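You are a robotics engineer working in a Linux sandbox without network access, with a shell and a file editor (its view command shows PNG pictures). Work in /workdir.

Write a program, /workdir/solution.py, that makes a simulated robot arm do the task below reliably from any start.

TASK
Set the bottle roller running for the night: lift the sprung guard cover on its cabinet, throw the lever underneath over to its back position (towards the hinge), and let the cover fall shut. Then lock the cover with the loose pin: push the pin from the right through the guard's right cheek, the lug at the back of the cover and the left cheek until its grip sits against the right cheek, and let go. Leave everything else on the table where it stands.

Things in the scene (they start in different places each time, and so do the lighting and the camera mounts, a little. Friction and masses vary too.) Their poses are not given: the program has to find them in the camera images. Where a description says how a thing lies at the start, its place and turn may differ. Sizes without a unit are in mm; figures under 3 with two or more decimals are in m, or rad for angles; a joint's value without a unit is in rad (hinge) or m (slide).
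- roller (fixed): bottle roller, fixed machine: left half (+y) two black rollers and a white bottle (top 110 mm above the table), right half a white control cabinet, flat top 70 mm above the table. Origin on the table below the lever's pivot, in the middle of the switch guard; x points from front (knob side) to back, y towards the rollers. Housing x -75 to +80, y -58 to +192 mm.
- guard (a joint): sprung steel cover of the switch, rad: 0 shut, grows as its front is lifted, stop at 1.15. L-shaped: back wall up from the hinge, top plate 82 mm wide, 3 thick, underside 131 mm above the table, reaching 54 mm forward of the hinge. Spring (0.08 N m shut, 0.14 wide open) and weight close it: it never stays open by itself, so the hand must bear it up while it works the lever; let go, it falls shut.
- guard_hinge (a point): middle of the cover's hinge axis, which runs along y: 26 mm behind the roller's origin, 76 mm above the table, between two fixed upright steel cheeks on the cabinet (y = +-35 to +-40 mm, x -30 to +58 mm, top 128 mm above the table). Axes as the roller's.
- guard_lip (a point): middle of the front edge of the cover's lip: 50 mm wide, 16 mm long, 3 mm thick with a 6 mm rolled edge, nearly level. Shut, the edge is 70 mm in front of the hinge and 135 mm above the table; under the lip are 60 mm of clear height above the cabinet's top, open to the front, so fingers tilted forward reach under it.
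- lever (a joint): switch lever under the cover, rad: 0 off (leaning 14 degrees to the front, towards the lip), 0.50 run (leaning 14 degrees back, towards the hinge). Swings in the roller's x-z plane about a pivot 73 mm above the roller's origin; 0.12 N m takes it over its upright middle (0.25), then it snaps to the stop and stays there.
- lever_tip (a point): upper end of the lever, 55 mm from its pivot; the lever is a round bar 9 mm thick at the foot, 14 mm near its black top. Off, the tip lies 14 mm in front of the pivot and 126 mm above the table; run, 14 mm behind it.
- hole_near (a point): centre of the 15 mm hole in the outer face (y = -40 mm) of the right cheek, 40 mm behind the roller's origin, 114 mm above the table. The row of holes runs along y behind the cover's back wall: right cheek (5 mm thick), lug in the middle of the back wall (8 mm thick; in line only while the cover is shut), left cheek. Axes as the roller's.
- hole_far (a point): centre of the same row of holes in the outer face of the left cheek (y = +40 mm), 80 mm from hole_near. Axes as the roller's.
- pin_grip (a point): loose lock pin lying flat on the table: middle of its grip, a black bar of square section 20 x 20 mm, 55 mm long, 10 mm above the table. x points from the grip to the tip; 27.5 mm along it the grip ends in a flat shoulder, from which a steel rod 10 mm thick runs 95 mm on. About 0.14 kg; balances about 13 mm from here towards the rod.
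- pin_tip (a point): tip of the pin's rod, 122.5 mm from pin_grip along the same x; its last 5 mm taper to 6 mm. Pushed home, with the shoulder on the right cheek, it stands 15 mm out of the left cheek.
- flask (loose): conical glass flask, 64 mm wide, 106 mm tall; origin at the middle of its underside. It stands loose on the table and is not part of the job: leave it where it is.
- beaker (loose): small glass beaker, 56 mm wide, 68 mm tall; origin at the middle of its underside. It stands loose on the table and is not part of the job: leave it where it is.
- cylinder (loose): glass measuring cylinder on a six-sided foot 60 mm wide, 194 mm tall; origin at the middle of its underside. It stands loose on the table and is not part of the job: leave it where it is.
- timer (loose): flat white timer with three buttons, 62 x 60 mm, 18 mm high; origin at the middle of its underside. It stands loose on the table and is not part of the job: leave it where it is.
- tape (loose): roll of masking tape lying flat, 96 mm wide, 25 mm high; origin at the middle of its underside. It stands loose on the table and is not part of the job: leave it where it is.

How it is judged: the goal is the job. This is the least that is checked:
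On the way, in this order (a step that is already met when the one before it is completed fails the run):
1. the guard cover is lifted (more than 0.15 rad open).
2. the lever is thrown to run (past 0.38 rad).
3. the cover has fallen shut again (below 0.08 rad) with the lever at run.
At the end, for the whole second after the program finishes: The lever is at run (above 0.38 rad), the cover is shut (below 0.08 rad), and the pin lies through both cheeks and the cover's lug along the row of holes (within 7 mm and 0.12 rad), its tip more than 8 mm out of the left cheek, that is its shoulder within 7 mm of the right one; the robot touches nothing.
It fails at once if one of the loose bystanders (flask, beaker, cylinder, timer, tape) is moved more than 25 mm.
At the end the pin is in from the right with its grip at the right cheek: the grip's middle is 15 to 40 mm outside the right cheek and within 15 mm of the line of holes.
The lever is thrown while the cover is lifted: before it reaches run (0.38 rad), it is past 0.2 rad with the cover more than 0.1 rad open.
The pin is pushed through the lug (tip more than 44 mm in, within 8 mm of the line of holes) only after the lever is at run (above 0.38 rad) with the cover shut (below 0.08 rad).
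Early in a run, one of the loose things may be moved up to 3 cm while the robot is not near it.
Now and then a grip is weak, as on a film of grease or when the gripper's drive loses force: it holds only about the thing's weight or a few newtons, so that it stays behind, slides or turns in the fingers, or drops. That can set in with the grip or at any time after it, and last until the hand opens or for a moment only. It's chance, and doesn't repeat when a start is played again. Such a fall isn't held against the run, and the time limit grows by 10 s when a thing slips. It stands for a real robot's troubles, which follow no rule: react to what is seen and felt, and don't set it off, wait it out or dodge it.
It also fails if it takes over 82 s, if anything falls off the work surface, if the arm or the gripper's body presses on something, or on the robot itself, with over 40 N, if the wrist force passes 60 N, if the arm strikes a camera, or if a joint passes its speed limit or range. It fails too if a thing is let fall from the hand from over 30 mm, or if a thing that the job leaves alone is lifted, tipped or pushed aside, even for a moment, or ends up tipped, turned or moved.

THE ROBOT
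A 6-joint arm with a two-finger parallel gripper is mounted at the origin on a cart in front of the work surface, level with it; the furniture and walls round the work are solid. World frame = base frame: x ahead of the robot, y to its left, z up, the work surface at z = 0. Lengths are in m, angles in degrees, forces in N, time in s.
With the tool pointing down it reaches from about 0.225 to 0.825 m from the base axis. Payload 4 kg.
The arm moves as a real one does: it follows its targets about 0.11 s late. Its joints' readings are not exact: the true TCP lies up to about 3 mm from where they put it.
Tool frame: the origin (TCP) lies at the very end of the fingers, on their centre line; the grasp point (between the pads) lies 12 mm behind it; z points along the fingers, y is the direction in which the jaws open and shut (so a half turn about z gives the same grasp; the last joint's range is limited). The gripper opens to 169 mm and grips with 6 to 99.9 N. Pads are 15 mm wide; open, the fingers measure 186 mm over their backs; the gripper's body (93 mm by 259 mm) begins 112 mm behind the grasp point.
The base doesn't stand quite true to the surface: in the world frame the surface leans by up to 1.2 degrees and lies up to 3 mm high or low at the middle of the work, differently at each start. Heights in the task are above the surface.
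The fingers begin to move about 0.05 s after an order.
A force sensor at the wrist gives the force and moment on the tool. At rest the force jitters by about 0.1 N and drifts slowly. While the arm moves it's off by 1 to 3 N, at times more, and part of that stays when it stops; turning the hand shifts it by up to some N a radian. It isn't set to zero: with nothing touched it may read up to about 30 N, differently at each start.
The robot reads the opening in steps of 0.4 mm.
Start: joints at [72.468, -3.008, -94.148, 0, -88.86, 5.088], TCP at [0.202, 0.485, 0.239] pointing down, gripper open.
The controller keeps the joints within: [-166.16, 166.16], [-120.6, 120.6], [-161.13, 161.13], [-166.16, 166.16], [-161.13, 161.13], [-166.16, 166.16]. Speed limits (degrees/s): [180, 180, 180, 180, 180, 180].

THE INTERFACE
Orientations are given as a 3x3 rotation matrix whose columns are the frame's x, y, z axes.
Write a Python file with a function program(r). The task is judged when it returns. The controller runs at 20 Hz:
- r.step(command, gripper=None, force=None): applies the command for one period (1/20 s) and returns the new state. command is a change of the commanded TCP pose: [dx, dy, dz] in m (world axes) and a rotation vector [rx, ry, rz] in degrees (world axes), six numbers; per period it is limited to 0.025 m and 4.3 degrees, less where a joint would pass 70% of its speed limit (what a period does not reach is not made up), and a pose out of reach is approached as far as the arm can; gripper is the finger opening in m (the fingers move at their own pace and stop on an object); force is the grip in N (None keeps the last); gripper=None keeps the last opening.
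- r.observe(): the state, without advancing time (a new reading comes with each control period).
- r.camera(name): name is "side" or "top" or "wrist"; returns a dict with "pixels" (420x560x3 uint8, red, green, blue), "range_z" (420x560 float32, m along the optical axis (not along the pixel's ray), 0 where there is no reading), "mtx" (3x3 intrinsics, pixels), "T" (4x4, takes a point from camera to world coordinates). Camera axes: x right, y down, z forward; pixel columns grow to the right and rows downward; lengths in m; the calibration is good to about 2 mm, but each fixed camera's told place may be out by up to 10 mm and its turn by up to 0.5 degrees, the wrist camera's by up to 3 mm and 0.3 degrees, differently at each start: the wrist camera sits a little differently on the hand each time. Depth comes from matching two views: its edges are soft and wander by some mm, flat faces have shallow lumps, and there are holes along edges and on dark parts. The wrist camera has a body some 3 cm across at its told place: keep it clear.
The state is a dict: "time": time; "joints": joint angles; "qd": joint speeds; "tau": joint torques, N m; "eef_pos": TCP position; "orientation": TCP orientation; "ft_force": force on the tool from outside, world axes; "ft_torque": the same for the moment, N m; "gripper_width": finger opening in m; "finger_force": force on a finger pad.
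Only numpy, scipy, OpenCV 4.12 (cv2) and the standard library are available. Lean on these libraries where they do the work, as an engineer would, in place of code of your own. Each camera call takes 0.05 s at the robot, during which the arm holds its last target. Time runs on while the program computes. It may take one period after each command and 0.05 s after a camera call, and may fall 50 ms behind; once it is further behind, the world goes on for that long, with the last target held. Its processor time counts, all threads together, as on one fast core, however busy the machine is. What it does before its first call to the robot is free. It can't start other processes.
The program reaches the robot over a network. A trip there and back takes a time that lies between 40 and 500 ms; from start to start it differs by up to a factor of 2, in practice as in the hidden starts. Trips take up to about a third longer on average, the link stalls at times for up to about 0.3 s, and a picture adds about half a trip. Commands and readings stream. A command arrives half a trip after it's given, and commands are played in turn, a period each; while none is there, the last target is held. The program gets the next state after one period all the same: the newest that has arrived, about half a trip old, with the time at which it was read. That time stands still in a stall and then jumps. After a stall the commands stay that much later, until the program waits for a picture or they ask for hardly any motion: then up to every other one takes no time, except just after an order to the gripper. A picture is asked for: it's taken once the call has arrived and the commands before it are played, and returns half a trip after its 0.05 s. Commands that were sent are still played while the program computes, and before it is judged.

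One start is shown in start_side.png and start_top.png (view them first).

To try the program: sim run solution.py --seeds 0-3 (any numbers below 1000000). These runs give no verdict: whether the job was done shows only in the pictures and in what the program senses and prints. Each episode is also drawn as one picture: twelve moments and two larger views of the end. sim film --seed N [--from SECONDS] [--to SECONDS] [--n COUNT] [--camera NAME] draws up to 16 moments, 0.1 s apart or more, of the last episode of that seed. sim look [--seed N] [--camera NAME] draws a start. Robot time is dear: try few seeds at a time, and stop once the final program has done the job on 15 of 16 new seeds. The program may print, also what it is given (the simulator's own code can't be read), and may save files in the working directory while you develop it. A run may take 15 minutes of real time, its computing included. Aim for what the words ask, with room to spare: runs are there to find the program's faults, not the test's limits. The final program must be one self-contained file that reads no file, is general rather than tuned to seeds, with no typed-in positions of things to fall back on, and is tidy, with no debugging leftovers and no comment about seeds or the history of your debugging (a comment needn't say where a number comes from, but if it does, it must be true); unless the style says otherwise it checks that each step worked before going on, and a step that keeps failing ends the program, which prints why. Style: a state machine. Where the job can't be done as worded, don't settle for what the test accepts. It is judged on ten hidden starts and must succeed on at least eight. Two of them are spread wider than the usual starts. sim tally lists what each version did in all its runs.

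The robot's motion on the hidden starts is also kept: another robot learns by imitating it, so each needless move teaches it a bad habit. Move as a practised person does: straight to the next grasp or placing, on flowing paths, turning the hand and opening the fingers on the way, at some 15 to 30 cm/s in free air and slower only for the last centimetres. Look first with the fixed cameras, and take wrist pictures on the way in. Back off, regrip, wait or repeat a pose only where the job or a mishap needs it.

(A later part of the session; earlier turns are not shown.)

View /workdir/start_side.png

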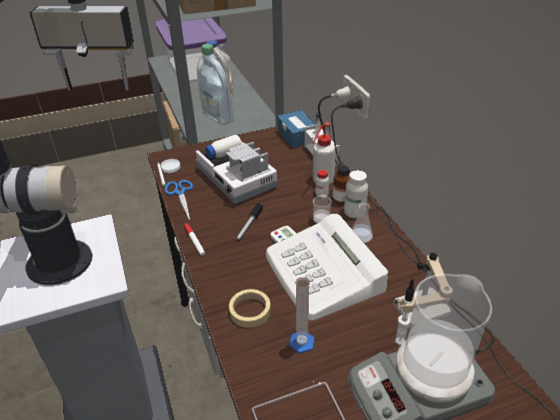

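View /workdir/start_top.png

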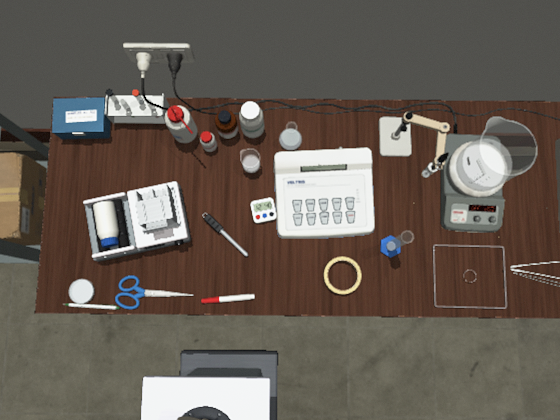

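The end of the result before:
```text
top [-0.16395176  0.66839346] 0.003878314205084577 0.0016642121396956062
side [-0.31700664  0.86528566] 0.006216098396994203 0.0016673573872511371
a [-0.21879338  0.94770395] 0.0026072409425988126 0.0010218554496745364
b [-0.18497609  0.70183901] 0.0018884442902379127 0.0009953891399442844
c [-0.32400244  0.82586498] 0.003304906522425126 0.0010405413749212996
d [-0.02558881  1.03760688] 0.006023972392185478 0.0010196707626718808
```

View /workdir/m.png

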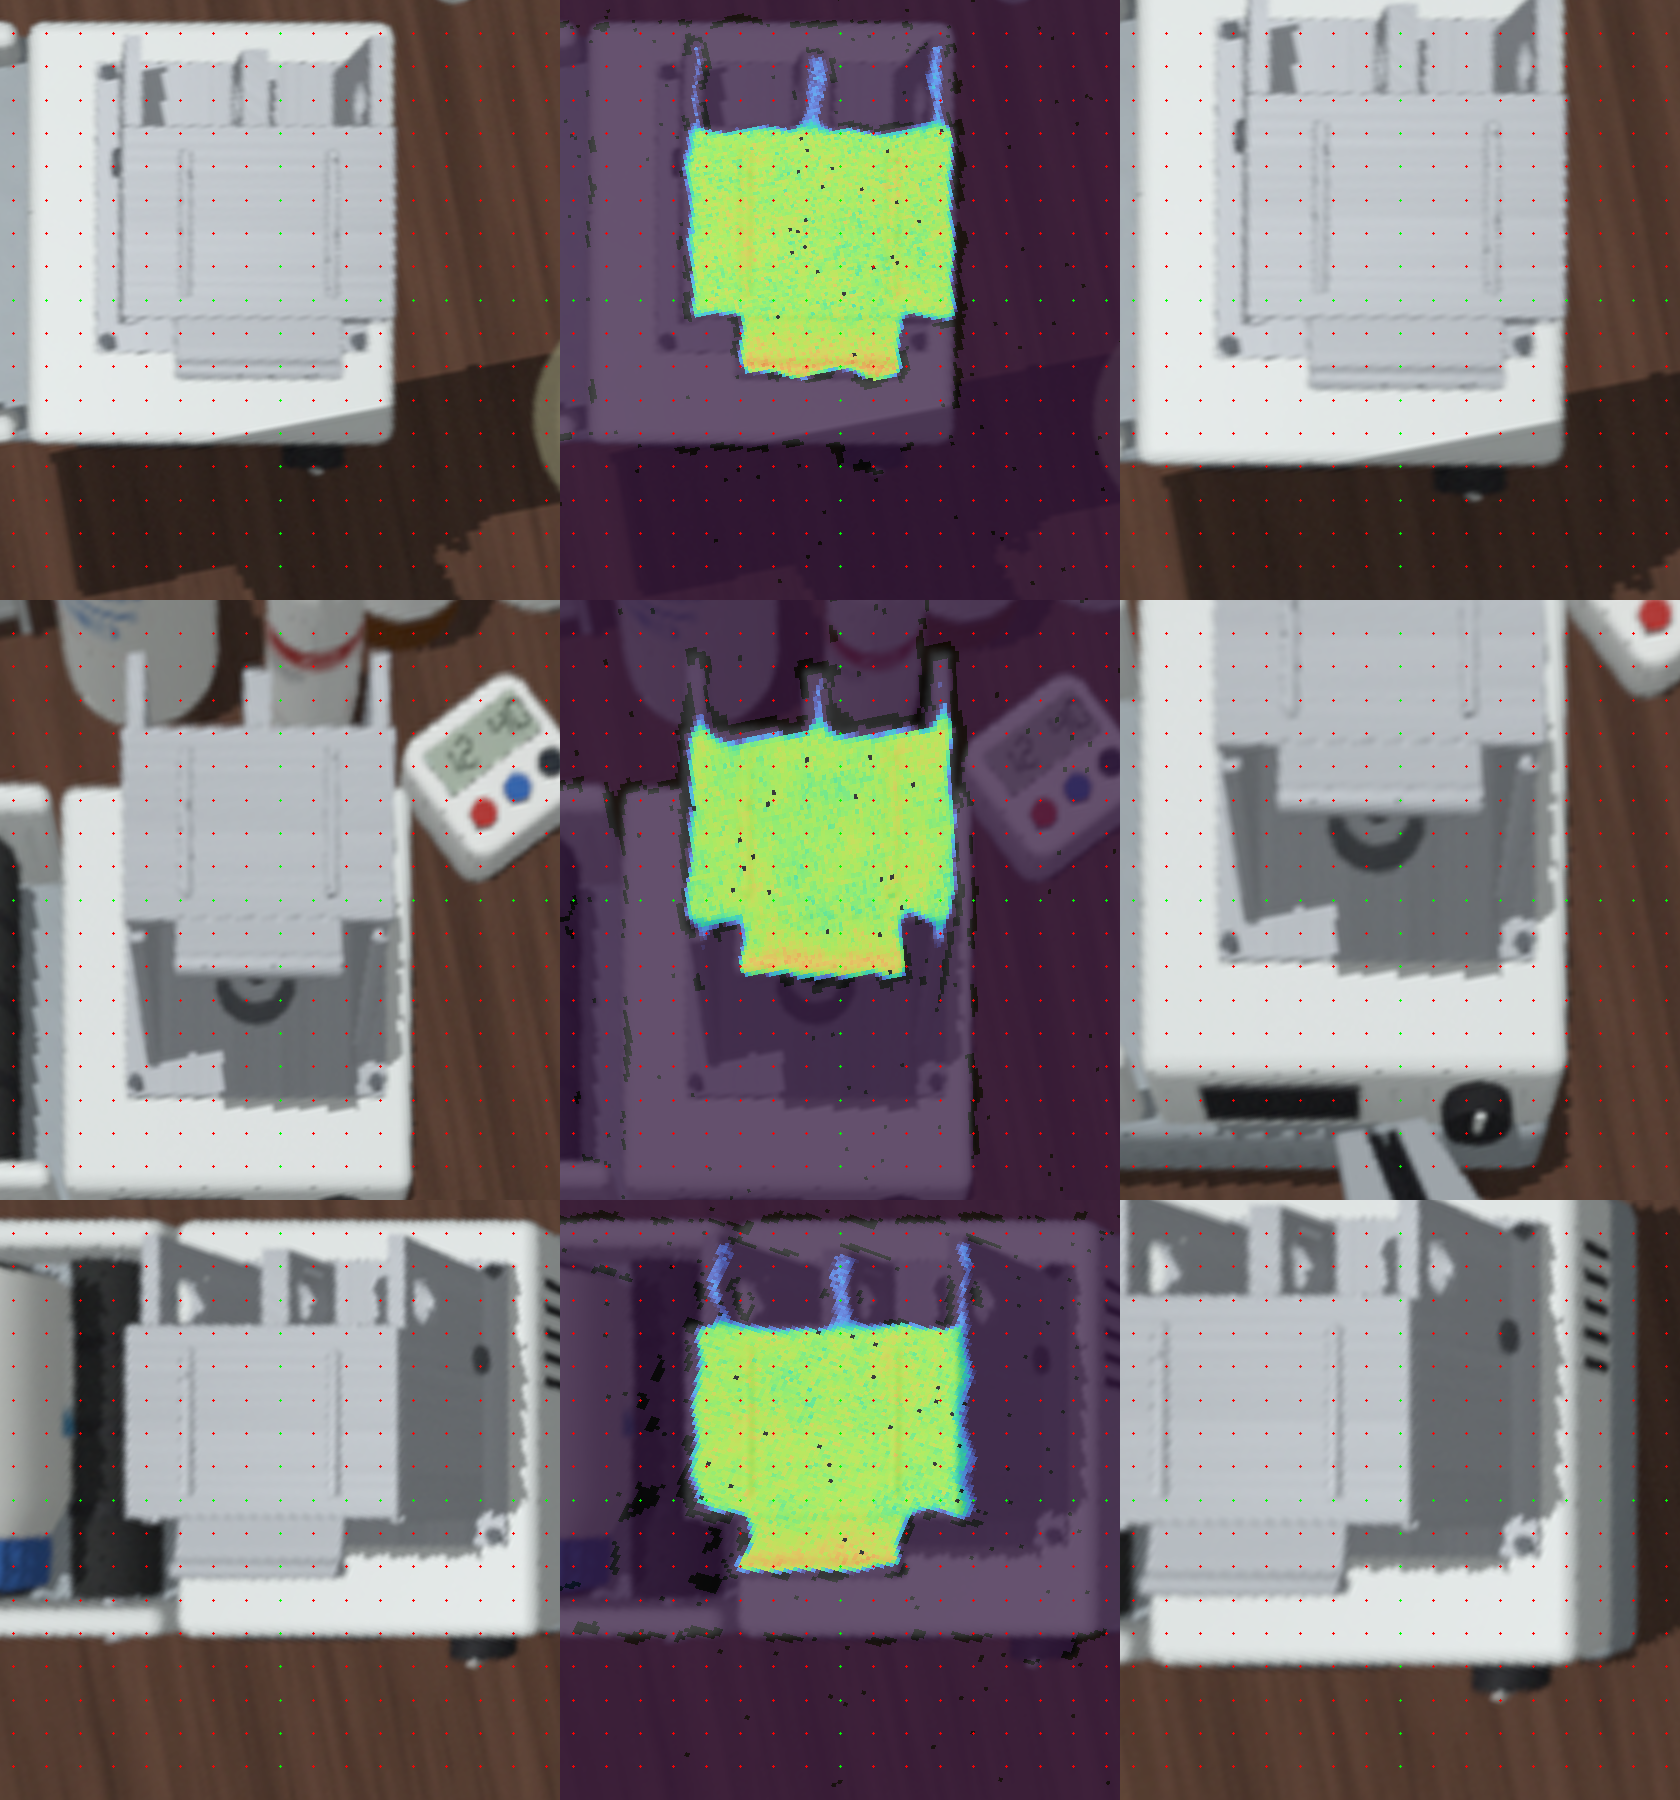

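```bash
cd /workdir; cat > dev/v4.py <<'E'
import pickle,numpy as np
from scipy.spatial.transform import Rotation as Ro
p,log=pickle.load(open('data/e1.pkl','rb'))
ends=[63,63+54,63+54+64,len(log)-1]
for e in ends[:2]:
    for s,P in log[e-17:e+1]: print(s['time'],np.round((s['eef_pos']-P)*1e3,2),np.round(s['joints'],3),np.round(s['ft_force'],2),np.round(s['ft_torque'],3))
    print()
Rz=lambda a:Ro.from_euler('z',a,degrees=True)
R0=Ro.from_matrix(np.array([[ 3.83238301e-01,  9.23642975e-01, -3.47254134e-03],[ 9.23649205e-01, -3.83238491e-01,  6.36948808e-04],[-7.42498213e-04, -3.45151323e-03, -9.99993768e-01]]))
D=Rz(-67.46557813976916)*R0
AX=np.array([[0,0,1],[0,1,0],[0,-1,0],[0,0,1],[0,-1,0],[0,0,1.]])
L=np.array([[0,.006,.2342],[0,0,.4069],[0,0,0],[0,-.0526,.5444],[0,0,0],[0,0,.3912]])
def fk(q):
    M=Ro.identity();P=np.zeros(3)
    for i in range(6): M=M*Ro.from_rotvec(q[i]*AX[i],degrees=True);P=P+M.apply(L[i])
    return P,M*Rz(180)
from scipy.optimize import least_squares
qn=np.array([72.468, -3.008, -94.148, 0, -88.86, 5.088]);qr=np.array([ 72.55164877,  -3.00953965, -94.27141026,   0.20079718,-88.76297979,   5.08176562])
Pn,Rn=fk(qn);Pr,Rr=fk(qr);print(Pn,Pr,qr-qn)
Rs=[D,Ro.from_euler('y',-45,degrees=True)*D,Ro.from_euler('x',35,degrees=True)*Rz(60)*D,Rz(-20)*D]
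for e,R in zip(ends,Rs):
    s,P=log[e];Pc=P+Pn-Pr;Rc=R*Rr.inv()*Rn
    q=least_squares(lambda q:np.r_[fk(q)[0]-Pc,(fk(q)[1]*Rc.inv()).as_rotvec()],s['joints'],xtol=1e-14,gtol=1e-14).x;print(np.round(s['joints']-q,3),np.round((Ro.from_matrix(s['orientation'])*R.inv()).as_rotvec(degrees=True),2))
E
python3 dev/v4.py
```

```text
3.2 [-21.23  27.58  -2.99] [ 2.1762e+01 -1.0032e+01 -9.6573e+01 -4.1000e-02 -9.3511e+01  1.6309e+01] [ 8.22 -2.06 -7.24] [-0.138 -0.294 -0.09 ]
3.2167 [-21.2   27.49  -2.98] [ 2.1433e+01 -9.8950e+00 -9.6427e+01 -4.1000e-02 -9.3520e+01  1.6378e+01] [ 8.33 -2.56 -6.47] [-0.143 -0.293 -0.09 ]
3.2667 [-17.56  22.42  -2.42] [ 2.0510e+01 -9.4980e+00 -9.6005e+01 -4.1000e-02 -9.3545e+01  1.6577e+01] [ 9.06 -1.86 -6.48] [-0.153 -0.291 -0.081]
3.35 [-11.1   13.77  -1.3 ] [ 1.9207e+01 -8.8760e+00 -9.5334e+01 -4.1000e-02 -9.3590e+01  1.6810e+01] [ 8.41 -3.1  -6.94] [-0.174 -0.291 -0.083]
3.4 [-7.53  9.4  -0.59] [ 1.8577e+01 -8.5360e+00 -9.4958e+01 -4.1000e-02 -9.3610e+01  1.6924e+01] [ 8.3  -2.55 -6.66] [-0.158 -0.296 -0.085]
3.425 [-5.94  7.51 -0.28] [ 1.8305e+01 -8.3810e+00 -9.4786e+01 -4.1000e-02 -9.3619e+01  1.6976e+01] [ 8.43 -2.32 -6.77] [-0.171 -0.296 -0.095]
3.475 [-3.2   4.29  0.25] [ 1.7842e+01 -8.1040e+00 -9.4483e+01 -4.1000e-02 -9.3636e+01  1.7070e+01] [ 8.85 -2.   -7.3 ] [-0.174 -0.296 -0.089]
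3.5417 [-0.48  1.21  0.75] [ 1.7401e+01 -7.8210e+00 -9.4177e+01 -4.1000e-02 -9.3654e+01  1.7161e+01] [ 9.14 -2.36 -7.91] [-0.171 -0.302 -0.089]
3.5917 [ 0.8  -0.15  0.98] [ 1.7204e+01 -7.6810e+00 -9.4028e+01 -4.1000e-02 -9.3663e+01  1.7201e+01] [ 8.72 -2.02 -7.25] [-0.171 -0.301 -0.084]
3.65 [ 1.55 -0.82  1.13] [ 1.7102e+01 -7.5930e+00 -9.3932e+01 -4.0000e-02 -9.3672e+01  1.7218e+01] [ 8.61 -2.23 -7.51] [-0.158 -0.282 -0.082]
3.7 [ 1.8  -0.93  1.19] [ 1.7081e+01 -7.5580e+00 -9.3894e+01 -4.0000e-02 -9.3678e+01  1.7218e+01] [ 8.55 -2.04 -7.38] [-0.135 -0.266 -0.083]
3.7333 [ 1.88 -0.89  1.23] [ 1.7082e+01 -7.5460e+00 -9.3879e+01 -4.0000e-02 -9.3680e+01  1.7218e+01] [ 8.59 -1.96 -7.51] [-0.14  -0.273 -0.088]
3.7833 [ 1.93 -0.72  1.27] [ 1.7100e+01 -7.5350e+00 -9.3866e+01 -4.0000e-02 -9.3682e+01  1.7218e+01] [ 8.52 -2.28 -7.34] [-0.141 -0.265 -0.08 ]
3.8417 [ 1.91 -0.33  1.3 ] [ 1.7144e+01 -7.5290e+00 -9.3856e+01 -4.0000e-02 -9.3683e+01  1.7218e+01] [ 8.59 -2.13 -7.31] [-0.147 -0.265 -0.084]
3.8833 [1.86 0.08 1.32] [ 1.7191e+01 -7.5260e+00 -9.3852e+01 -4.0000e-02 -9.3683e+01  1.7218e+01] [ 8.69 -2.19 -7.34] [-0.138 -0.266 -0.082]
3.9333 [1.76 0.7  1.33] [ 1.7257e+01 -7.5230e+00 -9.3848e+01 -3.2000e-02 -9.3682e+01  1.7214e+01] [ 7.95 -0.23 -7.67] [ 0.011 -0.232 -0.084]
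3.9917 [1.8  0.52 1.33] [ 1.7226e+01 -7.5210e+00 -9.3844e+01 -2.0000e-02 -9.3683e+01  1.7153e+01] [ 8.49 -1.8  -7.15] [-0.149 -0.265 -0.083]
4.0167 [1.82 0.47 1.33] [ 1.7221e+01 -7.5200e+00 -9.3843e+01 -2.0000e-02 -9.3683e+01  1.7154e+01] [ 8.18 -1.67 -7.28] [-0.116 -0.259 -0.079]

6.2167 [ 8.03 -2.77 12.33] [  39.481  -56.123 -142.551  -26.381  -64.32    45.29 ] [ 5.28 -4.37  0.11] [-0.157  0.971 -0.192]
6.2667 [ 7.18 -2.53 11.07] [  40.701  -57.752 -144.02   -27.847  -64.189   46.749] [ 6.3  -2.58 -2.16] [-0.079  0.99  -0.111]
6.3167 [ 6.01 -2.17  9.45] [  41.883  -59.262 -145.376  -29.2    -64.168   48.156] [ 6.21 -2.69 -1.58] [-0.087  1.031 -0.115]
6.3667 [ 4.87 -1.29  7.92] [  43.019  -60.633 -146.592  -30.441  -64.168   49.429] [ 6.58 -2.68 -2.14] [-0.098  1.058 -0.135]
6.4167 [ 4.05 -0.78  6.6 ] [  43.962  -61.846 -147.656  -31.537  -64.167   50.501] [ 6.28 -2.05 -2.32] [-0.09   1.062 -0.118]
6.4583 [ 3.51 -0.36  5.76] [  44.652  -62.725 -148.416  -32.338  -64.185   51.306] [ 6.74 -1.89 -1.94] [-0.049  1.069 -0.083]
6.5 [ 2.93 -0.24  4.91] [  45.241  -63.471 -149.059  -33.019  -64.261   51.991] [ 6.02 -2.04 -1.89] [-0.069  1.107 -0.099]
6.55 [ 2.41 -0.2   4.01] [  45.804  -64.164 -149.67   -33.679  -64.349   52.632] [ 6.07 -2.42 -1.82] [-0.065  1.121 -0.104]
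6.6167 [ 2.02 -0.19  3.06] [  46.282  -64.719 -150.191  -34.252  -64.425   53.156] [ 6.42 -1.7  -1.68] [-0.067  1.132 -0.098]
6.6667 [ 1.94 -0.22  2.63] [  46.449  -64.888 -150.377  -34.469  -64.446   53.343] [ 6.88 -1.92 -1.64] [-0.054  1.12  -0.088]
6.7083 [ 1.97 -0.28  2.42] [  46.509  -64.933 -150.446  -34.565  -64.449   53.416] [ 6.83 -1.69 -1.41] [-0.057  1.1   -0.095]
6.7583 [ 2.02 -0.38  2.23] [  46.535  -64.937 -150.482  -34.624  -64.449   53.456] [ 6.78 -1.72 -1.34] [-0.057  1.095 -0.09 ]
6.7833 [ 2.04 -0.42  2.18] [  46.54   -64.937 -150.492  -34.64   -64.449   53.465] [ 6.65 -1.67 -1.41] [-0.054  1.1   -0.092]
6.8333 [ 2.08 -0.51  2.13] [  46.54   -64.937 -150.502  -34.661  -64.449   53.474] [ 6.59 -1.68 -1.3 ] [-0.059  1.099 -0.086]
6.9167 [ 2.11 -0.62  2.07] [  46.535  -64.937 -150.512  -34.676  -64.449   53.476] [ 6.55 -1.75 -1.34] [-0.045  1.094 -0.096]
6.95 [ 2.11 -0.66  2.04] [  46.532  -64.937 -150.515  -34.678  -64.449   53.476] [ 6.63 -1.63 -1.21] [-0.053  1.094 -0.092]
7.0083 [ 2.13 -0.75  1.98] [  46.525  -64.934 -150.52   -34.683  -64.448   53.476] [ 6.72 -1.81 -1.22] [-0.055  1.094 -0.089]
7.0583 [ 2.13 -0.83  1.88] [  46.517  -64.924 -150.524  -34.684  -64.449   53.476] [ 6.7  -1.73 -1.38] [-0.055  1.09  -0.089]

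[0.20196499 0.48461114 0.2385083 ] [0.19988674 0.48511731 0.23716816] [ 0.08364877 -0.00153965 -0.12341026  0.20079718  0.09702021 -0.00623438]
[ 0.127 -0.001 -0.003 -0.02  -0.003 -0.026] [-0.22 -0.04  0.07]
[-0.057 -0.067  0.012  0.013 -0.006 -0.002] [-0.02 -0.08 -0.26]
[ 0.112 -0.561 -0.658 -0.031  0.498  0.266] [-0.26 -0.22 -0.54]
[ 0.302 -0.462 -0.588 -0.358  0.325  0.694] [-0.61  0.08 -0.48]
```

```bash
cd /workdir; cat > dev/a_head.py <<'E'
"""Start the bottle roller and lock its guard with the pin.

Lengths are in metres, angles in degrees, forces in newtons.  Frames are 4x4 matrices.
"""
import cv2
import numpy as np
from scipy import ndimage
from scipy.spatial.transform import Rotation

cv2.setNumThreads(1)

# Arm
PERIOD = 0.05
START_JOINTS = np.array([72.468, -3.008, -94.148, 0.0, -88.86, 5.088])
JOINT_RANGE = np.array([166.16, 120.6, 161.13, 166.16, 161.13, 166.16]) - 3.0
SHOULDER_Z, SHOULDER_Y, UPPER_ARM, FOREARM, WRIST_Y, HAND = 0.2342, 0.006, 0.4069, 0.5444, -0.0526, 0.3912
FAST, TURN_RATE, JOINT_RATE = 0.28, 80.0, 110.0
HAND_DOWN = np.diag([1.0, -1.0, -1.0, 1.0])

# Roller, in its own frame
COVER_TOP = 0.134
HOLE = np.array([0.040, -0.040, 0.114])

# Pin, along its own x
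SHOULDER, TIP = 0.0275, 0.1225


class Failure(Exception):
    """The job cannot be carried on."""


# ---------------------------------------------------------------- frames and kinematics

def frame(pos=(0, 0, 0), yaw=0.0, pitch=0.0, roll=0.0):
    T = np.eye(4)
    T[:3, :3] = Rotation.from_euler('ZYX', [yaw, pitch, roll], degrees=True).as_matrix()
    T[:3, 3] = pos
    return T


def apply(T, points):
    return np.asarray(points) @ T[:3, :3].T + T[:3, 3]


def inverse(T):
    return np.linalg.inv(T)


def heading(T):
    return np.degrees(np.arctan2(T[1, 0], T[0, 0]))


def wrap(angle):
    return (angle + 180.0) % 360.0 - 180.0


def forward_kinematics(q):
    T = (frame(yaw=q[0]) @ frame((0, SHOULDER_Y, SHOULDER_Z), pitch=q[1])
         @ frame((0, 0, UPPER_ARM), pitch=-q[2]) @ frame(yaw=q[3])
         @ frame((0, WRIST_Y, FOREARM), pitch=-q[4]))
    return T @ frame((0, 0, HAND), yaw=q[5] + 180.0)


def to_pose(T):
    """Tool frame -> [x, y, z, yaw, pitch, roll], with the yaw that the last joint reaches it by."""
    pose = np.r_[T[:3, 3], Rotation.from_matrix((T @ HAND_DOWN)[:3, :3]).as_euler('ZYX', degrees=True)]
    pose[3] += 360.0 * np.round(joints_for(pose)[0, 5] / 360.0)
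    return pose


def orientations(poses):
    return Rotation.from_euler('ZYX', poses[..., 3:], degrees=True).as_matrix() @ HAND_DOWN[:3, :3]


def to_frame(pose):
    return frame(pose[:3], *pose[3:]) @ HAND_DOWN


def joints_for(poses):
    """Elbow-up inverse kinematics of poses; the last joint follows the unwrapped yaw."""
    poses = np.atleast_2d(poses)
    R = orientations(poses)
    wrist = poses[:, :3] - HAND * R[:, :, 2]
    flange = Rotation.from_matrix(R * [-1, -1, 1])
    centre = wrist
    for _ in range(5):
        x, y, h = (centre - [0, 0, SHOULDER_Z]).T
        reach = np.sqrt(np.maximum(x * x + y * y - SHOULDER_Y ** 2, 1e-9))
        q1 = np.arctan2(y, x) - np.arctan2(SHOULDER_Y, reach)
        bend = np.arccos(np.clip((reach ** 2 + h * h - UPPER_ARM ** 2 - FOREARM ** 2)
                                 / (2 * UPPER_ARM * FOREARM), -1, 1))
        q2 = np.arctan2(reach, h) - np.arctan2(FOREARM * np.sin(bend), UPPER_ARM + FOREARM * np.cos(bend))
        forearm = Rotation.from_euler('ZY', np.c_[q1, q2 + bend])
        q4, q5, q6 = (forearm.inv() * flange).as_euler('ZYZ').T
        centre = wrist - WRIST_Y * forearm.apply(np.c_[-np.sin(q4), np.cos(q4), 0 * q4])
    q = np.degrees(np.c_[q1, q2, -bend, q4, -q5, q6])
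    rough = q[:, 0] - poses[:, 3]
    q[:, 5] = rough + wrap(q[:, 5] - rough)
    return q


def within_range(poses):
    q = joints_for(poses)
    return (np.abs(q) < JOINT_RANGE).all(axis=1) & (q[:, 2] < -15.0)


def trajectory(start, legs, blend=0.4):
    """One pose per period along straight legs (pose, speed), with corners and ends rounded off."""
    times, poses = [0.0], [start]
    for goal, speed in legs:
        part = np.linspace(poses[-1], goal, 13)
        if not within_range(part[1:]).all():
            raise Failure('a move would leave the range of the arm')
        R = Rotation.from_matrix(orientations(part))
        dt = np.max([np.linalg.norm(np.diff(part[:, :3], axis=0), axis=1) / speed,
                     np.degrees((R[1:] * R[:-1].inv()).magnitude()) / TURN_RATE,
                     np.abs(np.diff(joints_for(part), axis=0)).max(axis=1) / JOINT_RATE], axis=0)
        times += list(times[-1] + np.cumsum(dt + 1e-6))
        poses += list(part[1:])
    window = np.hanning(int(blend / PERIOD) + 3)[1:-1]
    margin = len(window) - 1
    t = np.arange(1 - margin, np.ceil(times[-1] / PERIOD) + margin + 1) * PERIOD
    return np.column_stack([np.convolve(np.interp(t, times, column), window / window.sum(), 'valid')
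                            for column in np.transpose(poses)])

E
cat > dev/b_see.py <<'E'

# ---------------------------------------------------------------- seeing

class Picture:
    """A colour and depth picture with its points in the world frame."""

    def __init__(self, shot):
        self.rgb = shot['pixels'].astype(np.float32)
        self.K, self.T = np.asarray(shot['mtx']), np.asarray(shot['T'])
        self.depth = shot['range_z']
        self.valid = self.depth > 0
        v, u = np.indices(self.depth.shape, dtype=np.float32)
        self.rays = np.dstack([(u - self.K[0, 2]) / self.K[0, 0], (v - self.K[1, 2]) / self.K[1, 1],
                               np.ones_like(u)]).astype(np.float32)

    def cloud(self, ref):
        """The point of every pixel in the frame ref."""
        return cv2.transform(self.rays * self.depth[..., None], (inverse(ref) @ self.T)[:3])

    def sample(self, ref, points, image=None):
        """Colours (or the values of image) seen at points of the frame ref."""
        p = apply(inverse(self.T) @ ref, points) @ self.K.T
        uv = (p[..., :2] / p[..., 2:]).astype(np.float32)
        image = self.rgb if image is None else image
        values = cv2.remap(image, uv.reshape(-1, uv.shape[-2], 2), None, cv2.INTER_LINEAR,
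                           borderMode=cv2.BORDER_REPLICATE)
        return values.reshape(uv.shape[:-1] + image.shape[2:])


def grid(xs, ys, z=0.0):
    X, Y = np.meshgrid(xs, ys, indexing='ij')
    return np.dstack([X, Y, np.full_like(X, z)])


def robust_fit(A, b, tolerances):
    """Least squares over ever closer inliers; returns the solution and the inliers."""
    keep = np.ones(len(b), bool)
    for tolerance in tolerances:
        x = np.linalg.lstsq(A[keep], b[keep], rcond=None)[0]
        keep = np.abs(A @ x - b) < tolerance
    return x, keep


def find_table(pic):
    """The frame that lies in the work surface and is nearest to the world frame."""
    p = pic.cloud(np.eye(4))[pic.valid][::11].astype(float)
    p = p[(np.abs(p[:, 2]) < 0.025) & (np.hypot(p[:, 0], p[:, 1]) > 0.33)]
    if len(p) < 300:
        raise Failure('the work surface is not in view')
    (a, b, c), _ = robust_fit(np.c_[p[:, :2], np.ones(len(p))], p[:, 2], (0.008, 0.005, 0.003, 0.003, 0.003))
    return frame((0, 0, c), pitch=-np.degrees(a), roll=np.degrees(b))


class HeightMap:
    """Heights above the table of everything within the arm's reach."""
    CELL, CORNER, SHAPE = 0.005, np.array([0.2, -0.75]), (140, 260)

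    def __init__(self, pic, table):
        p = pic.cloud(table)[pic.valid]
        cells = np.round((p[:, :2] - self.CORNER) / self.CELL).astype(int)
        keep = ((cells >= 0) & (cells < self.SHAPE)).all(axis=1) & (p[:, 2] > -0.02)
        self.z = np.zeros(self.SHAPE, np.float32)
        np.maximum.at(self.z, tuple(cells[keep].T), p[keep, 2])

    def points(self, above):
        cells = np.argwhere(self.z > above)
        return np.c_[self.CORNER + cells * self.CELL, self.z[tuple(cells.T)]]


def roller_heights(x, y):
    """Rough height of the roller above points of its own x-y plane."""
    z = np.zeros_like(x)
    for x0, x1, y0, y1, height in ((-0.075, 0.080, -0.058, 0.192, 0.068), (-0.055, 0.060, 0.105, 0.160, 0.104),
                                   (-0.028, 0.034, -0.041, 0.041, COVER_TOP), (-0.046, 0, -0.025, 0.025, COVER_TOP)):
        z[(x > x0) & (x < x1) & (y > y0) & (y < y1)] = height
    return z


def find_roller(heights, table):
    """The roller's frame, to about a centimetre, by matching its shape to the height map."""
    seen = np.minimum(cv2.medianBlur(heights.z, 3), 0.15)
    di, dj = np.arange(-30, 31), np.arange(-24, 47)
    offsets = grid(di * heights.CELL, dj * heights.CELL)
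    best = (np.inf,)
    for yaw in range(-42, 43, 3):
        x, y, _ = np.moveaxis(apply(frame(yaw=-yaw), offsets), -1, 0)
        mask = ((np.abs(x - 0.002) < 0.095) & (np.abs(y - 0.067) < 0.143)).astype(np.float32)
        errors = cv2.matchTemplate(seen, roller_heights(x, y).astype(np.float32), cv2.TM_SQDIFF, mask=mask)
        error, _, (j, i), _ = cv2.minMaxLoc(errors / mask.sum())
        best = min(best, (error, yaw, i - di[0], j - dj[0]))
    error, yaw, i, j = best
    if error > 0.028 ** 2:
        raise Failure('the roller is not in view')
    return table @ frame(np.r_[heights.CORNER + np.array([i, j]) * heights.CELL, 0], yaw)


# Straight edges of the guard: (axis across the edge, place on that axis, from, to, height).
GUARD_EDGES = ([(0, 0.030, s * 0.007, s * 0.033, COVER_TOP) for s in (1, -1)]
               + [(0, -0.028, s * 0.028, s * 0.040, COVER_TOP) for s in (1, -1)]
               + [(0, -0.0455, -0.023, 0.023, 0.1355)]
               + [(1, s * 0.041, -0.026, 0.028, COVER_TOP) for s in (1, -1)]
               + [(1, s * 0.025, -0.044, -0.030, 0.1355) for s in (1, -1)]
               + [(1, s * y, 0.033, 0.055, 0.128) for s in (1, -1) for y in (0.035, 0.040)])
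# The cabinet's edges are long but rounded: they tell the heading, not the place.
CABINET_EDGES = [(0, -0.072, -0.048, 0.064, 0.069), (1, -0.056, -0.062, 0.068, 0.069), (1, 0.073, -0.062, 0.068, 0.069)]


def cover_by_depth(pic, roller):
    """The roller's frame from the outline and height of the shut cover, or None if that isn't seen."""
    p = pic.cloud(roller)
    near = pic.valid & (np.abs(p[..., 0]) < 0.075) & (np.abs(p[..., 1]) < 0.07) & (np.abs(p[..., 2] - COVER_TOP) < 0.012)
    if near.sum() < 500:
        return None
    rise = np.median(p[near, 2]) - COVER_TOP
    top = (near & (np.abs(p[..., 2] - COVER_TOP - rise - 0.0005) < 0.004)).astype(np.float32)
    roller = roller @ frame((0, 0, rise))
    steps = np.arange(-70, 71) * 0.001
    x, y, _ = np.moveaxis(grid(steps[20:-20], steps[20:-20]), -1, 0)
    shape = (((np.abs(x - 0.001) < 0.0285) & (np.abs(y) < 0.0405))
             | ((np.abs(x + 0.030) < 0.0155) & (np.abs(y) < 0.0245))).astype(np.float32)
    best = (-1.0,)
    for yaw in np.arange(-7.0, 7.1):
        seen = pic.sample(roller @ frame(yaw=yaw), grid(steps, steps, COVER_TOP), top)
        _, match, _, (j, i) = cv2.minMaxLoc(cv2.matchTemplate(seen, shape, cv2.TM_CCOEFF_NORMED))
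        best = max(best, (match, yaw, i, j))
    match, yaw, i, j = best
    return roller @ frame(yaw=yaw) @ frame((steps[i + 50], steps[j + 50], 0)) if match > 0.8 else None


def refine_roller(pic, roller):
    """The roller's frame from a wrist picture: height from depth, place and heading from colour edges."""
    roller = cover_by_depth(pic, roller)
    if roller is None:
        return None
    step = 0.00025
    across, shifts, yaws = np.arange(-48, 49) * step, np.arange(-12, 13), np.arange(-3.5, 3.51, 0.1)
    brightness = np.log(pic.rgb.mean(axis=2) + 10.0)

    def evidence(axis, place, lo, hi, height):
        along = np.linspace(lo, hi, int(abs(hi - lo) / 0.0015))
        points = grid(along, place + across, height)
        profile = pic.sample(roller, points if axis else points[..., [1, 0, 2]], brightness)
        slope = np.sqrt(np.abs(ndimage.gaussian_filter(profile, (1.0, 2.0), order=(0, 1))))
        swing = np.round(np.radians(yaws)[:, None] * along * (1 if axis else -1) / step).astype(int)
        index = np.clip(48 + swing[:, None, :] + shifts[:, None], 0, 96)
        return slope[np.arange(len(along)), index].sum(axis=2)

    scores = [sum(evidence(*edge) for edge in GUARD_EDGES if edge[0] == axis) for axis in (0, 1)]
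    total = sum(s.max(axis=1) for s in scores + [evidence(*edge) for edge in CABINET_EDGES])
    k = np.argmax(ndimage.gaussian_filter1d(total, 2.0))
    return roller @ frame([shifts[s[k].argmax()] * step for s in scores] + [0], yaws[k])


def colourless(rgb):
    """True for black, grey and white, false for the brown table even in shadow."""
    return np.ptp(rgb, axis=-1) < 0.16 * rgb.max(axis=-1) + 2.0


def blackish(rgb):
    return colourless(rgb) & (rgb.max(axis=-1) < 85)


def pin_match(pic, ref, centres, yaws):
    """How well a black grip with a steel rod shows at each centre and heading of the frame ref, 0 to 1."""
    grip = grid(np.linspace(-0.021, 0.021, 6), [-0.005, 0.005]).reshape(-1, 3)
    rod = grid(np.r_[np.linspace(0.037, 0.113, 10), 0.137], [0.0, -0.011, 0.011]).reshape(-1, 3)
    model = np.vstack([grip, rod]) @ Rotation.from_euler('z', yaws[:, None], degrees=True).as_matrix().swapaxes(1, 2)
    rgb = pic.sample(ref, centres[:, None, None] + model)
    rod = rgb[:, :, len(grip):].reshape(len(centres), len(yaws), -1, 3, 3)
    blue = np.log(rod[..., 2] + 10.0)
    left, right = blue[..., 0] - blue[..., 1], blue[..., 0] - blue[..., 2]
    ridge = np.clip(np.minimum(np.abs(left), np.abs(right)) / 0.3, 0, 1) * (left * right > 0)
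    ridge *= colourless(rod[..., 0, :]) & (rod[..., 0, 2] > 50)
    return blackish(rgb[:, :, :len(grip)]).mean(axis=2) * (ridge[..., :-1].mean(axis=2) - 0.2 * ridge[..., -1])


def refine_pin(pic, pin):
    """Lines a pin frame up, within its own x-y plane, with the rod's edges and ends; None if they aren't seen."""
    step = 0.0005
    for reach in (0.009, 0.003):
        xs, ys = np.arange(0.038, 0.1101, 0.002), np.arange(-reach - 0.005, reach + 0.0051, step)
        slope = ndimage.gaussian_filter(pic.sample(pin, grid(xs, ys))[..., 2], (1.0, 1.5), order=(0, 1))
        both_edges = -slope[:, :-20] * slope[:, 20:]
        middles = ys[10:-10][both_edges.argmax(axis=1)]
        (offset, turn), keep = robust_fit(np.c_[np.ones_like(xs), xs], middles, (0.004, 0.002, 0.0012, 0.0012))
        if keep.mean() < 0.5:
            return None
        pin = pin @ frame((0, offset, 0), np.degrees(turn))
    xs = SHOULDER + np.arange(-0.012, 0.0121, step)
    line = pic.sample(pin, grid(xs, [-0.002, 0.0, 0.002]))[..., 2].mean(axis=1)
    shoulder = xs[ndimage.gaussian_filter1d(np.log(line + 10.0), 2.0, order=1).argmax()]
    # Seen from behind, the grip's upper edge hides the foot of the rod.
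    eye = apply(inverse(pin), pic.T[:3, 3])
    hidden = max(0.0, shoulder - eye[0]) / eye[2] * 0.010
    return pin @ frame((shoulder - hidden - SHOULDER, 0, 0))


def find_pin(pic, table, highest=0.035):
    """The frame of the pin where it lies, with its grip's top below highest; None if it isn't seen."""
    p = pic.cloud(table)
    black = cv2.morphologyEx(blackish(pic.rgb).astype(np.uint8), cv2.MORPH_OPEN, np.ones((3, 3), np.uint8))
    count, labels, boxes, middles = cv2.connectedComponentsWithStats(black)
    eye = inverse(table) @ pic.T
    best = (0.55, None)
    for k in np.flatnonzero(boxes[1:, 4] > 40) + 1:
        u, v, w, h, area = boxes[k]
        box = np.s_[v:v + h, u:u + w]
        inside = (labels[box] == k) & pic.valid[box]
        if inside.sum() < 10:
            continue
        top = np.median(p[box][inside, 2])
        size = area * (np.median(pic.depth[box][inside]) / pic.K[0, 0]) ** 2
        if not (-0.005 < top < highest and 0.0004 < size < 0.003):
            continue
        ray = eye[:3, :3] @ np.linalg.solve(pic.K, np.r_[middles[k], 1.0])
        centre = eye[:3, 3] + ray * ((0.010 if top < 0.026 else top - 0.008) - eye[2, 3]) / ray[2]
        centres = centre + grid([-0.003, 0, 0.003], [-0.003, 0, 0.003]).reshape(-1, 3)
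        yaws = np.arange(-180.0, 180.0, 2.5)
        match = pin_match(pic, table, centres, yaws)
        i, j = np.unravel_index(match.argmax(), match.shape)
        if match[i, j] > best[0]:
            best = (match[i, j], table @ frame(centres[i], yaws[j]))
    return None if best[1] is None else refine_pin(pic, best[1])

E
cat > dev/t1.py <<'E'
import pickle,time
exec(open('dev/a_head.py').read()+open('dev/b_see.py').read())
def draw(im,pic,T,pts,c=(0,255,0),s=1):
    p=apply(inverse(pic.T)@T,pts)@pic.K.T;uv=((p[:,:2]/p[:,2:]+.5)*s-.5)
    cv2.polylines(im,[(uv*16).astype(np.int32)],False,c,1,cv2.LINE_AA,4)
def dguard(im,pic,ro,s=1):
    for ax,pl,lo,hi,h in GUARD_EDGES+CABINET_EDGES:
        q=np.array([[lo,pl,h],[hi,pl,h]]);draw(im,pic,ro,q if ax else q[:,[1,0,2]],s=s)
PINO=np.array([[-.0275,.01,0],[.0275,.01,0],[.0275,.005,0],[.1225,.005,0],[.1225,-.005,0],[.0275,-.005,0],[.0275,-.01,0],[-.0275,-.01,0],[-.0275,.01,0]])
if __name__=='__main__':
    ims=[]
    for s in range(20):
        d=pickle.load(open(f'data/F{s}.pkl','rb'));t0=time.process_time();pic=Picture(d['top']);tb=find_table(pic);hm=HeightMap(pic,tb);t1=time.process_time();ro=find_roller(hm,tb);t2=time.process_time();pin=find_pin(pic,tb);t3=time.process_time()
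        pin2=find_pin(pic,tb,.16);sp=Picture(d['side']);pin3=find_pin(sp,find_table(sp))
        print(s,np.round([t1-t0,t2-t1,t3-t2],3),ro[:3,3].round(3),round(heading(ro)),[None if q is None else (q[:2,3].round(3).tolist(),round(heading(q))) for q in (pin,pin2,pin3)],None if pin is None else joints_for(to_pose(pin@HAND_DOWN))[0,5].round())
        im=d['top']['pixels'][...,::-1].copy();dguard(im,pic,ro)
        if pin is not None: draw(im,pic,pin,PINO)
        ims.append(im[70:340,40:480])
        if s==0: ro0=ro
    cv2.imwrite('m.png',np.vstack([np.hstack(ims[i:i+4]) for i in range(0,20,4)]))
    p,log=pickle.load(open('data/e1.pkl','rb'))
    print(joints_for(to_pose(forward_kinematics(START_JOINTS))))
    for k in 'abc':
        t0=time.process_time();pic=Picture(p[k]);tb=find_table(pic);q=apply(inverse(tb),ro0[:3,3]);r0=tb@frame((q[0],q[1],0),heading(ro0));r1=cover_by_depth(pic,r0);ro=refine_roller(pic,r0);print(k,time.process_time()-t0,r1[:3,3].round(4),heading(r1),ro[:3,3].round(4),heading(ro))
    pic=Picture(p['d']);pin=find_pin(pic,find_table(pic));print(pin[:3,3],heading(pin))
E
OMP_NUM_THREADS=1 python3 dev/t1.py
```

View /workdir/m.png

```text
0 [0.158 0.796 0.136] [0.59  0.07  0.004] -12 [([0.46, -0.372], -175), ([0.46, -0.372], -175), ([0.452, -0.371], -175)] 141.0
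1 [0.279 0.768 0.156] [ 0.57   0.155 -0.002] 12 [([0.438, -0.376], -72), ([0.438, -0.376], -72), ([0.447, -0.388], -72)] 36.0
2 [0.113 0.748 0.09 ] [0.565 0.075 0.011] -12 [([0.391, -0.258], -72), ([0.391, -0.258], -72), ([0.389, -0.247], -71)] 42.0
3 [0.064 0.785 0.125] [0.55  0.105 0.002] -6 [([0.342, -0.378], 69), ([0.342, -0.378], 69), ([0.347, -0.369], 69)] -112.0
4 [0.077 0.738 0.146] [ 0.595  0.1   -0.007] -9 [([0.414, -0.3], 88), ([0.414, -0.3], 88), ([0.418, -0.309], 90)] -118.0
5 [0.08  0.764 0.161] [0.545 0.09  0.004] -6 [([0.437, -0.315], -92), ([0.437, -0.315], -92), ([0.436, -0.31], -92)] 60.0
6 [0.084 0.795 0.124] [0.575 0.07  0.004] -3 [([0.397, -0.182], 84), ([0.397, -0.182], 84), ([0.406, -0.169], 84)] -103.0
7 [0.103 0.762 0.129] [0.585 0.11  0.011] 0 [([0.358, -0.309], 56), ([0.358, -0.309], 56), ([0.346, -0.312], 56)] -93.0
8 [0.079 0.726 0.143] [0.555 0.05  0.006] -9 [([0.465, -0.13], -145), ([0.465, -0.13], -145), ([0.47, -0.133], -146)] 136.0
9 [0.071 0.777 0.158] [ 0.605  0.075 -0.003] 6 [([0.485, -0.017], -110), ([0.485, -0.017], -110), ([0.464, -0.009], -109)] 114.0
10 [0.075 0.767 0.126] [0.6   0.065 0.009] -9 [([0.424, -0.309], -137), ([0.424, -0.309], -137), ([0.424, -0.299], -136)] 105.0
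11 [0.069 0.722 0.104] [ 0.575  0.095 -0.006] 6 [([0.449, -0.154], 97), ([0.449, -0.154], 97), ([0.463, -0.152], 98)] -110.0
12 [0.074 0.752 0.15 ] [ 0.56   0.15  -0.008] -9 [([0.444, -0.383], 95), ([0.444, -0.383], 95), ([0.438, -0.385], 96)] -131.0
13 [0.079 0.737 0.12 ] [0.605 0.14  0.01 ] -6 [([0.351, -0.378], -53), ([0.351, -0.378], -53), ([0.336, -0.381], -53)] 11.0
14 [0.073 0.766 0.113] [ 0.595  0.09  -0.007] 12 [([0.465, -0.044], -92), ([0.465, -0.044], -92), ([0.464, -0.052], -93)] 93.0
15 [0.072 0.761 0.156] [0.58  0.13  0.009] -12 [([0.557, -0.04], -178), ([0.557, -0.04], -178), ([0.557, -0.042], -179)] 177.0
16 [0.063 0.75  0.133] [0.58  0.105 0.005] -9 [([0.434, -0.159], 49), ([0.434, -0.159], 49), ([0.441, -0.16], 50)] -62.0
17 [0.069 0.697 0.134] [ 0.585  0.065 -0.   ] -3 [([0.444, -0.171], -123), ([0.444, -0.171], -123), ([0.449, -0.177], -123)] 107.0
18 [0.066 0.744 0.134] [ 0.575  0.13  -0.01 ] -9 [([0.549, -0.105], -175), ([0.549, -0.105], -175), ([0.544, -0.099], -175)] 169.0
19 [0.072 0.725 0.146] [ 0.575  0.155 -0.005] -12 [([0.464, -0.132], -109), ([0.464, -0.132], -109), ([0.462, -0.137], -109)] 97.0
[[ 7.24680000e+01 -3.00800000e+00 -9.41480000e+01  5.16840136e-15
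  -8.88600000e+01  5.08800000e+00]]
a 0.5097077610000014 [0.5808 0.0698 0.0036] -10.998139902448173 [0.5798 0.07   0.0036] -11.098130372110282
b 0.45342743599999835 [0.5808 0.0696 0.0025] -9.998760844484337 [0.5806 0.0699 0.0025] -10.698723193920927
c 0.43998052099999896 [0.5811 0.0668 0.0039] -11.998582890981574 [0.5802 0.0695 0.004 ] -10.99863022917331
[ 0.45760102 -0.38823094  0.00905001] -175.68048980381016
```

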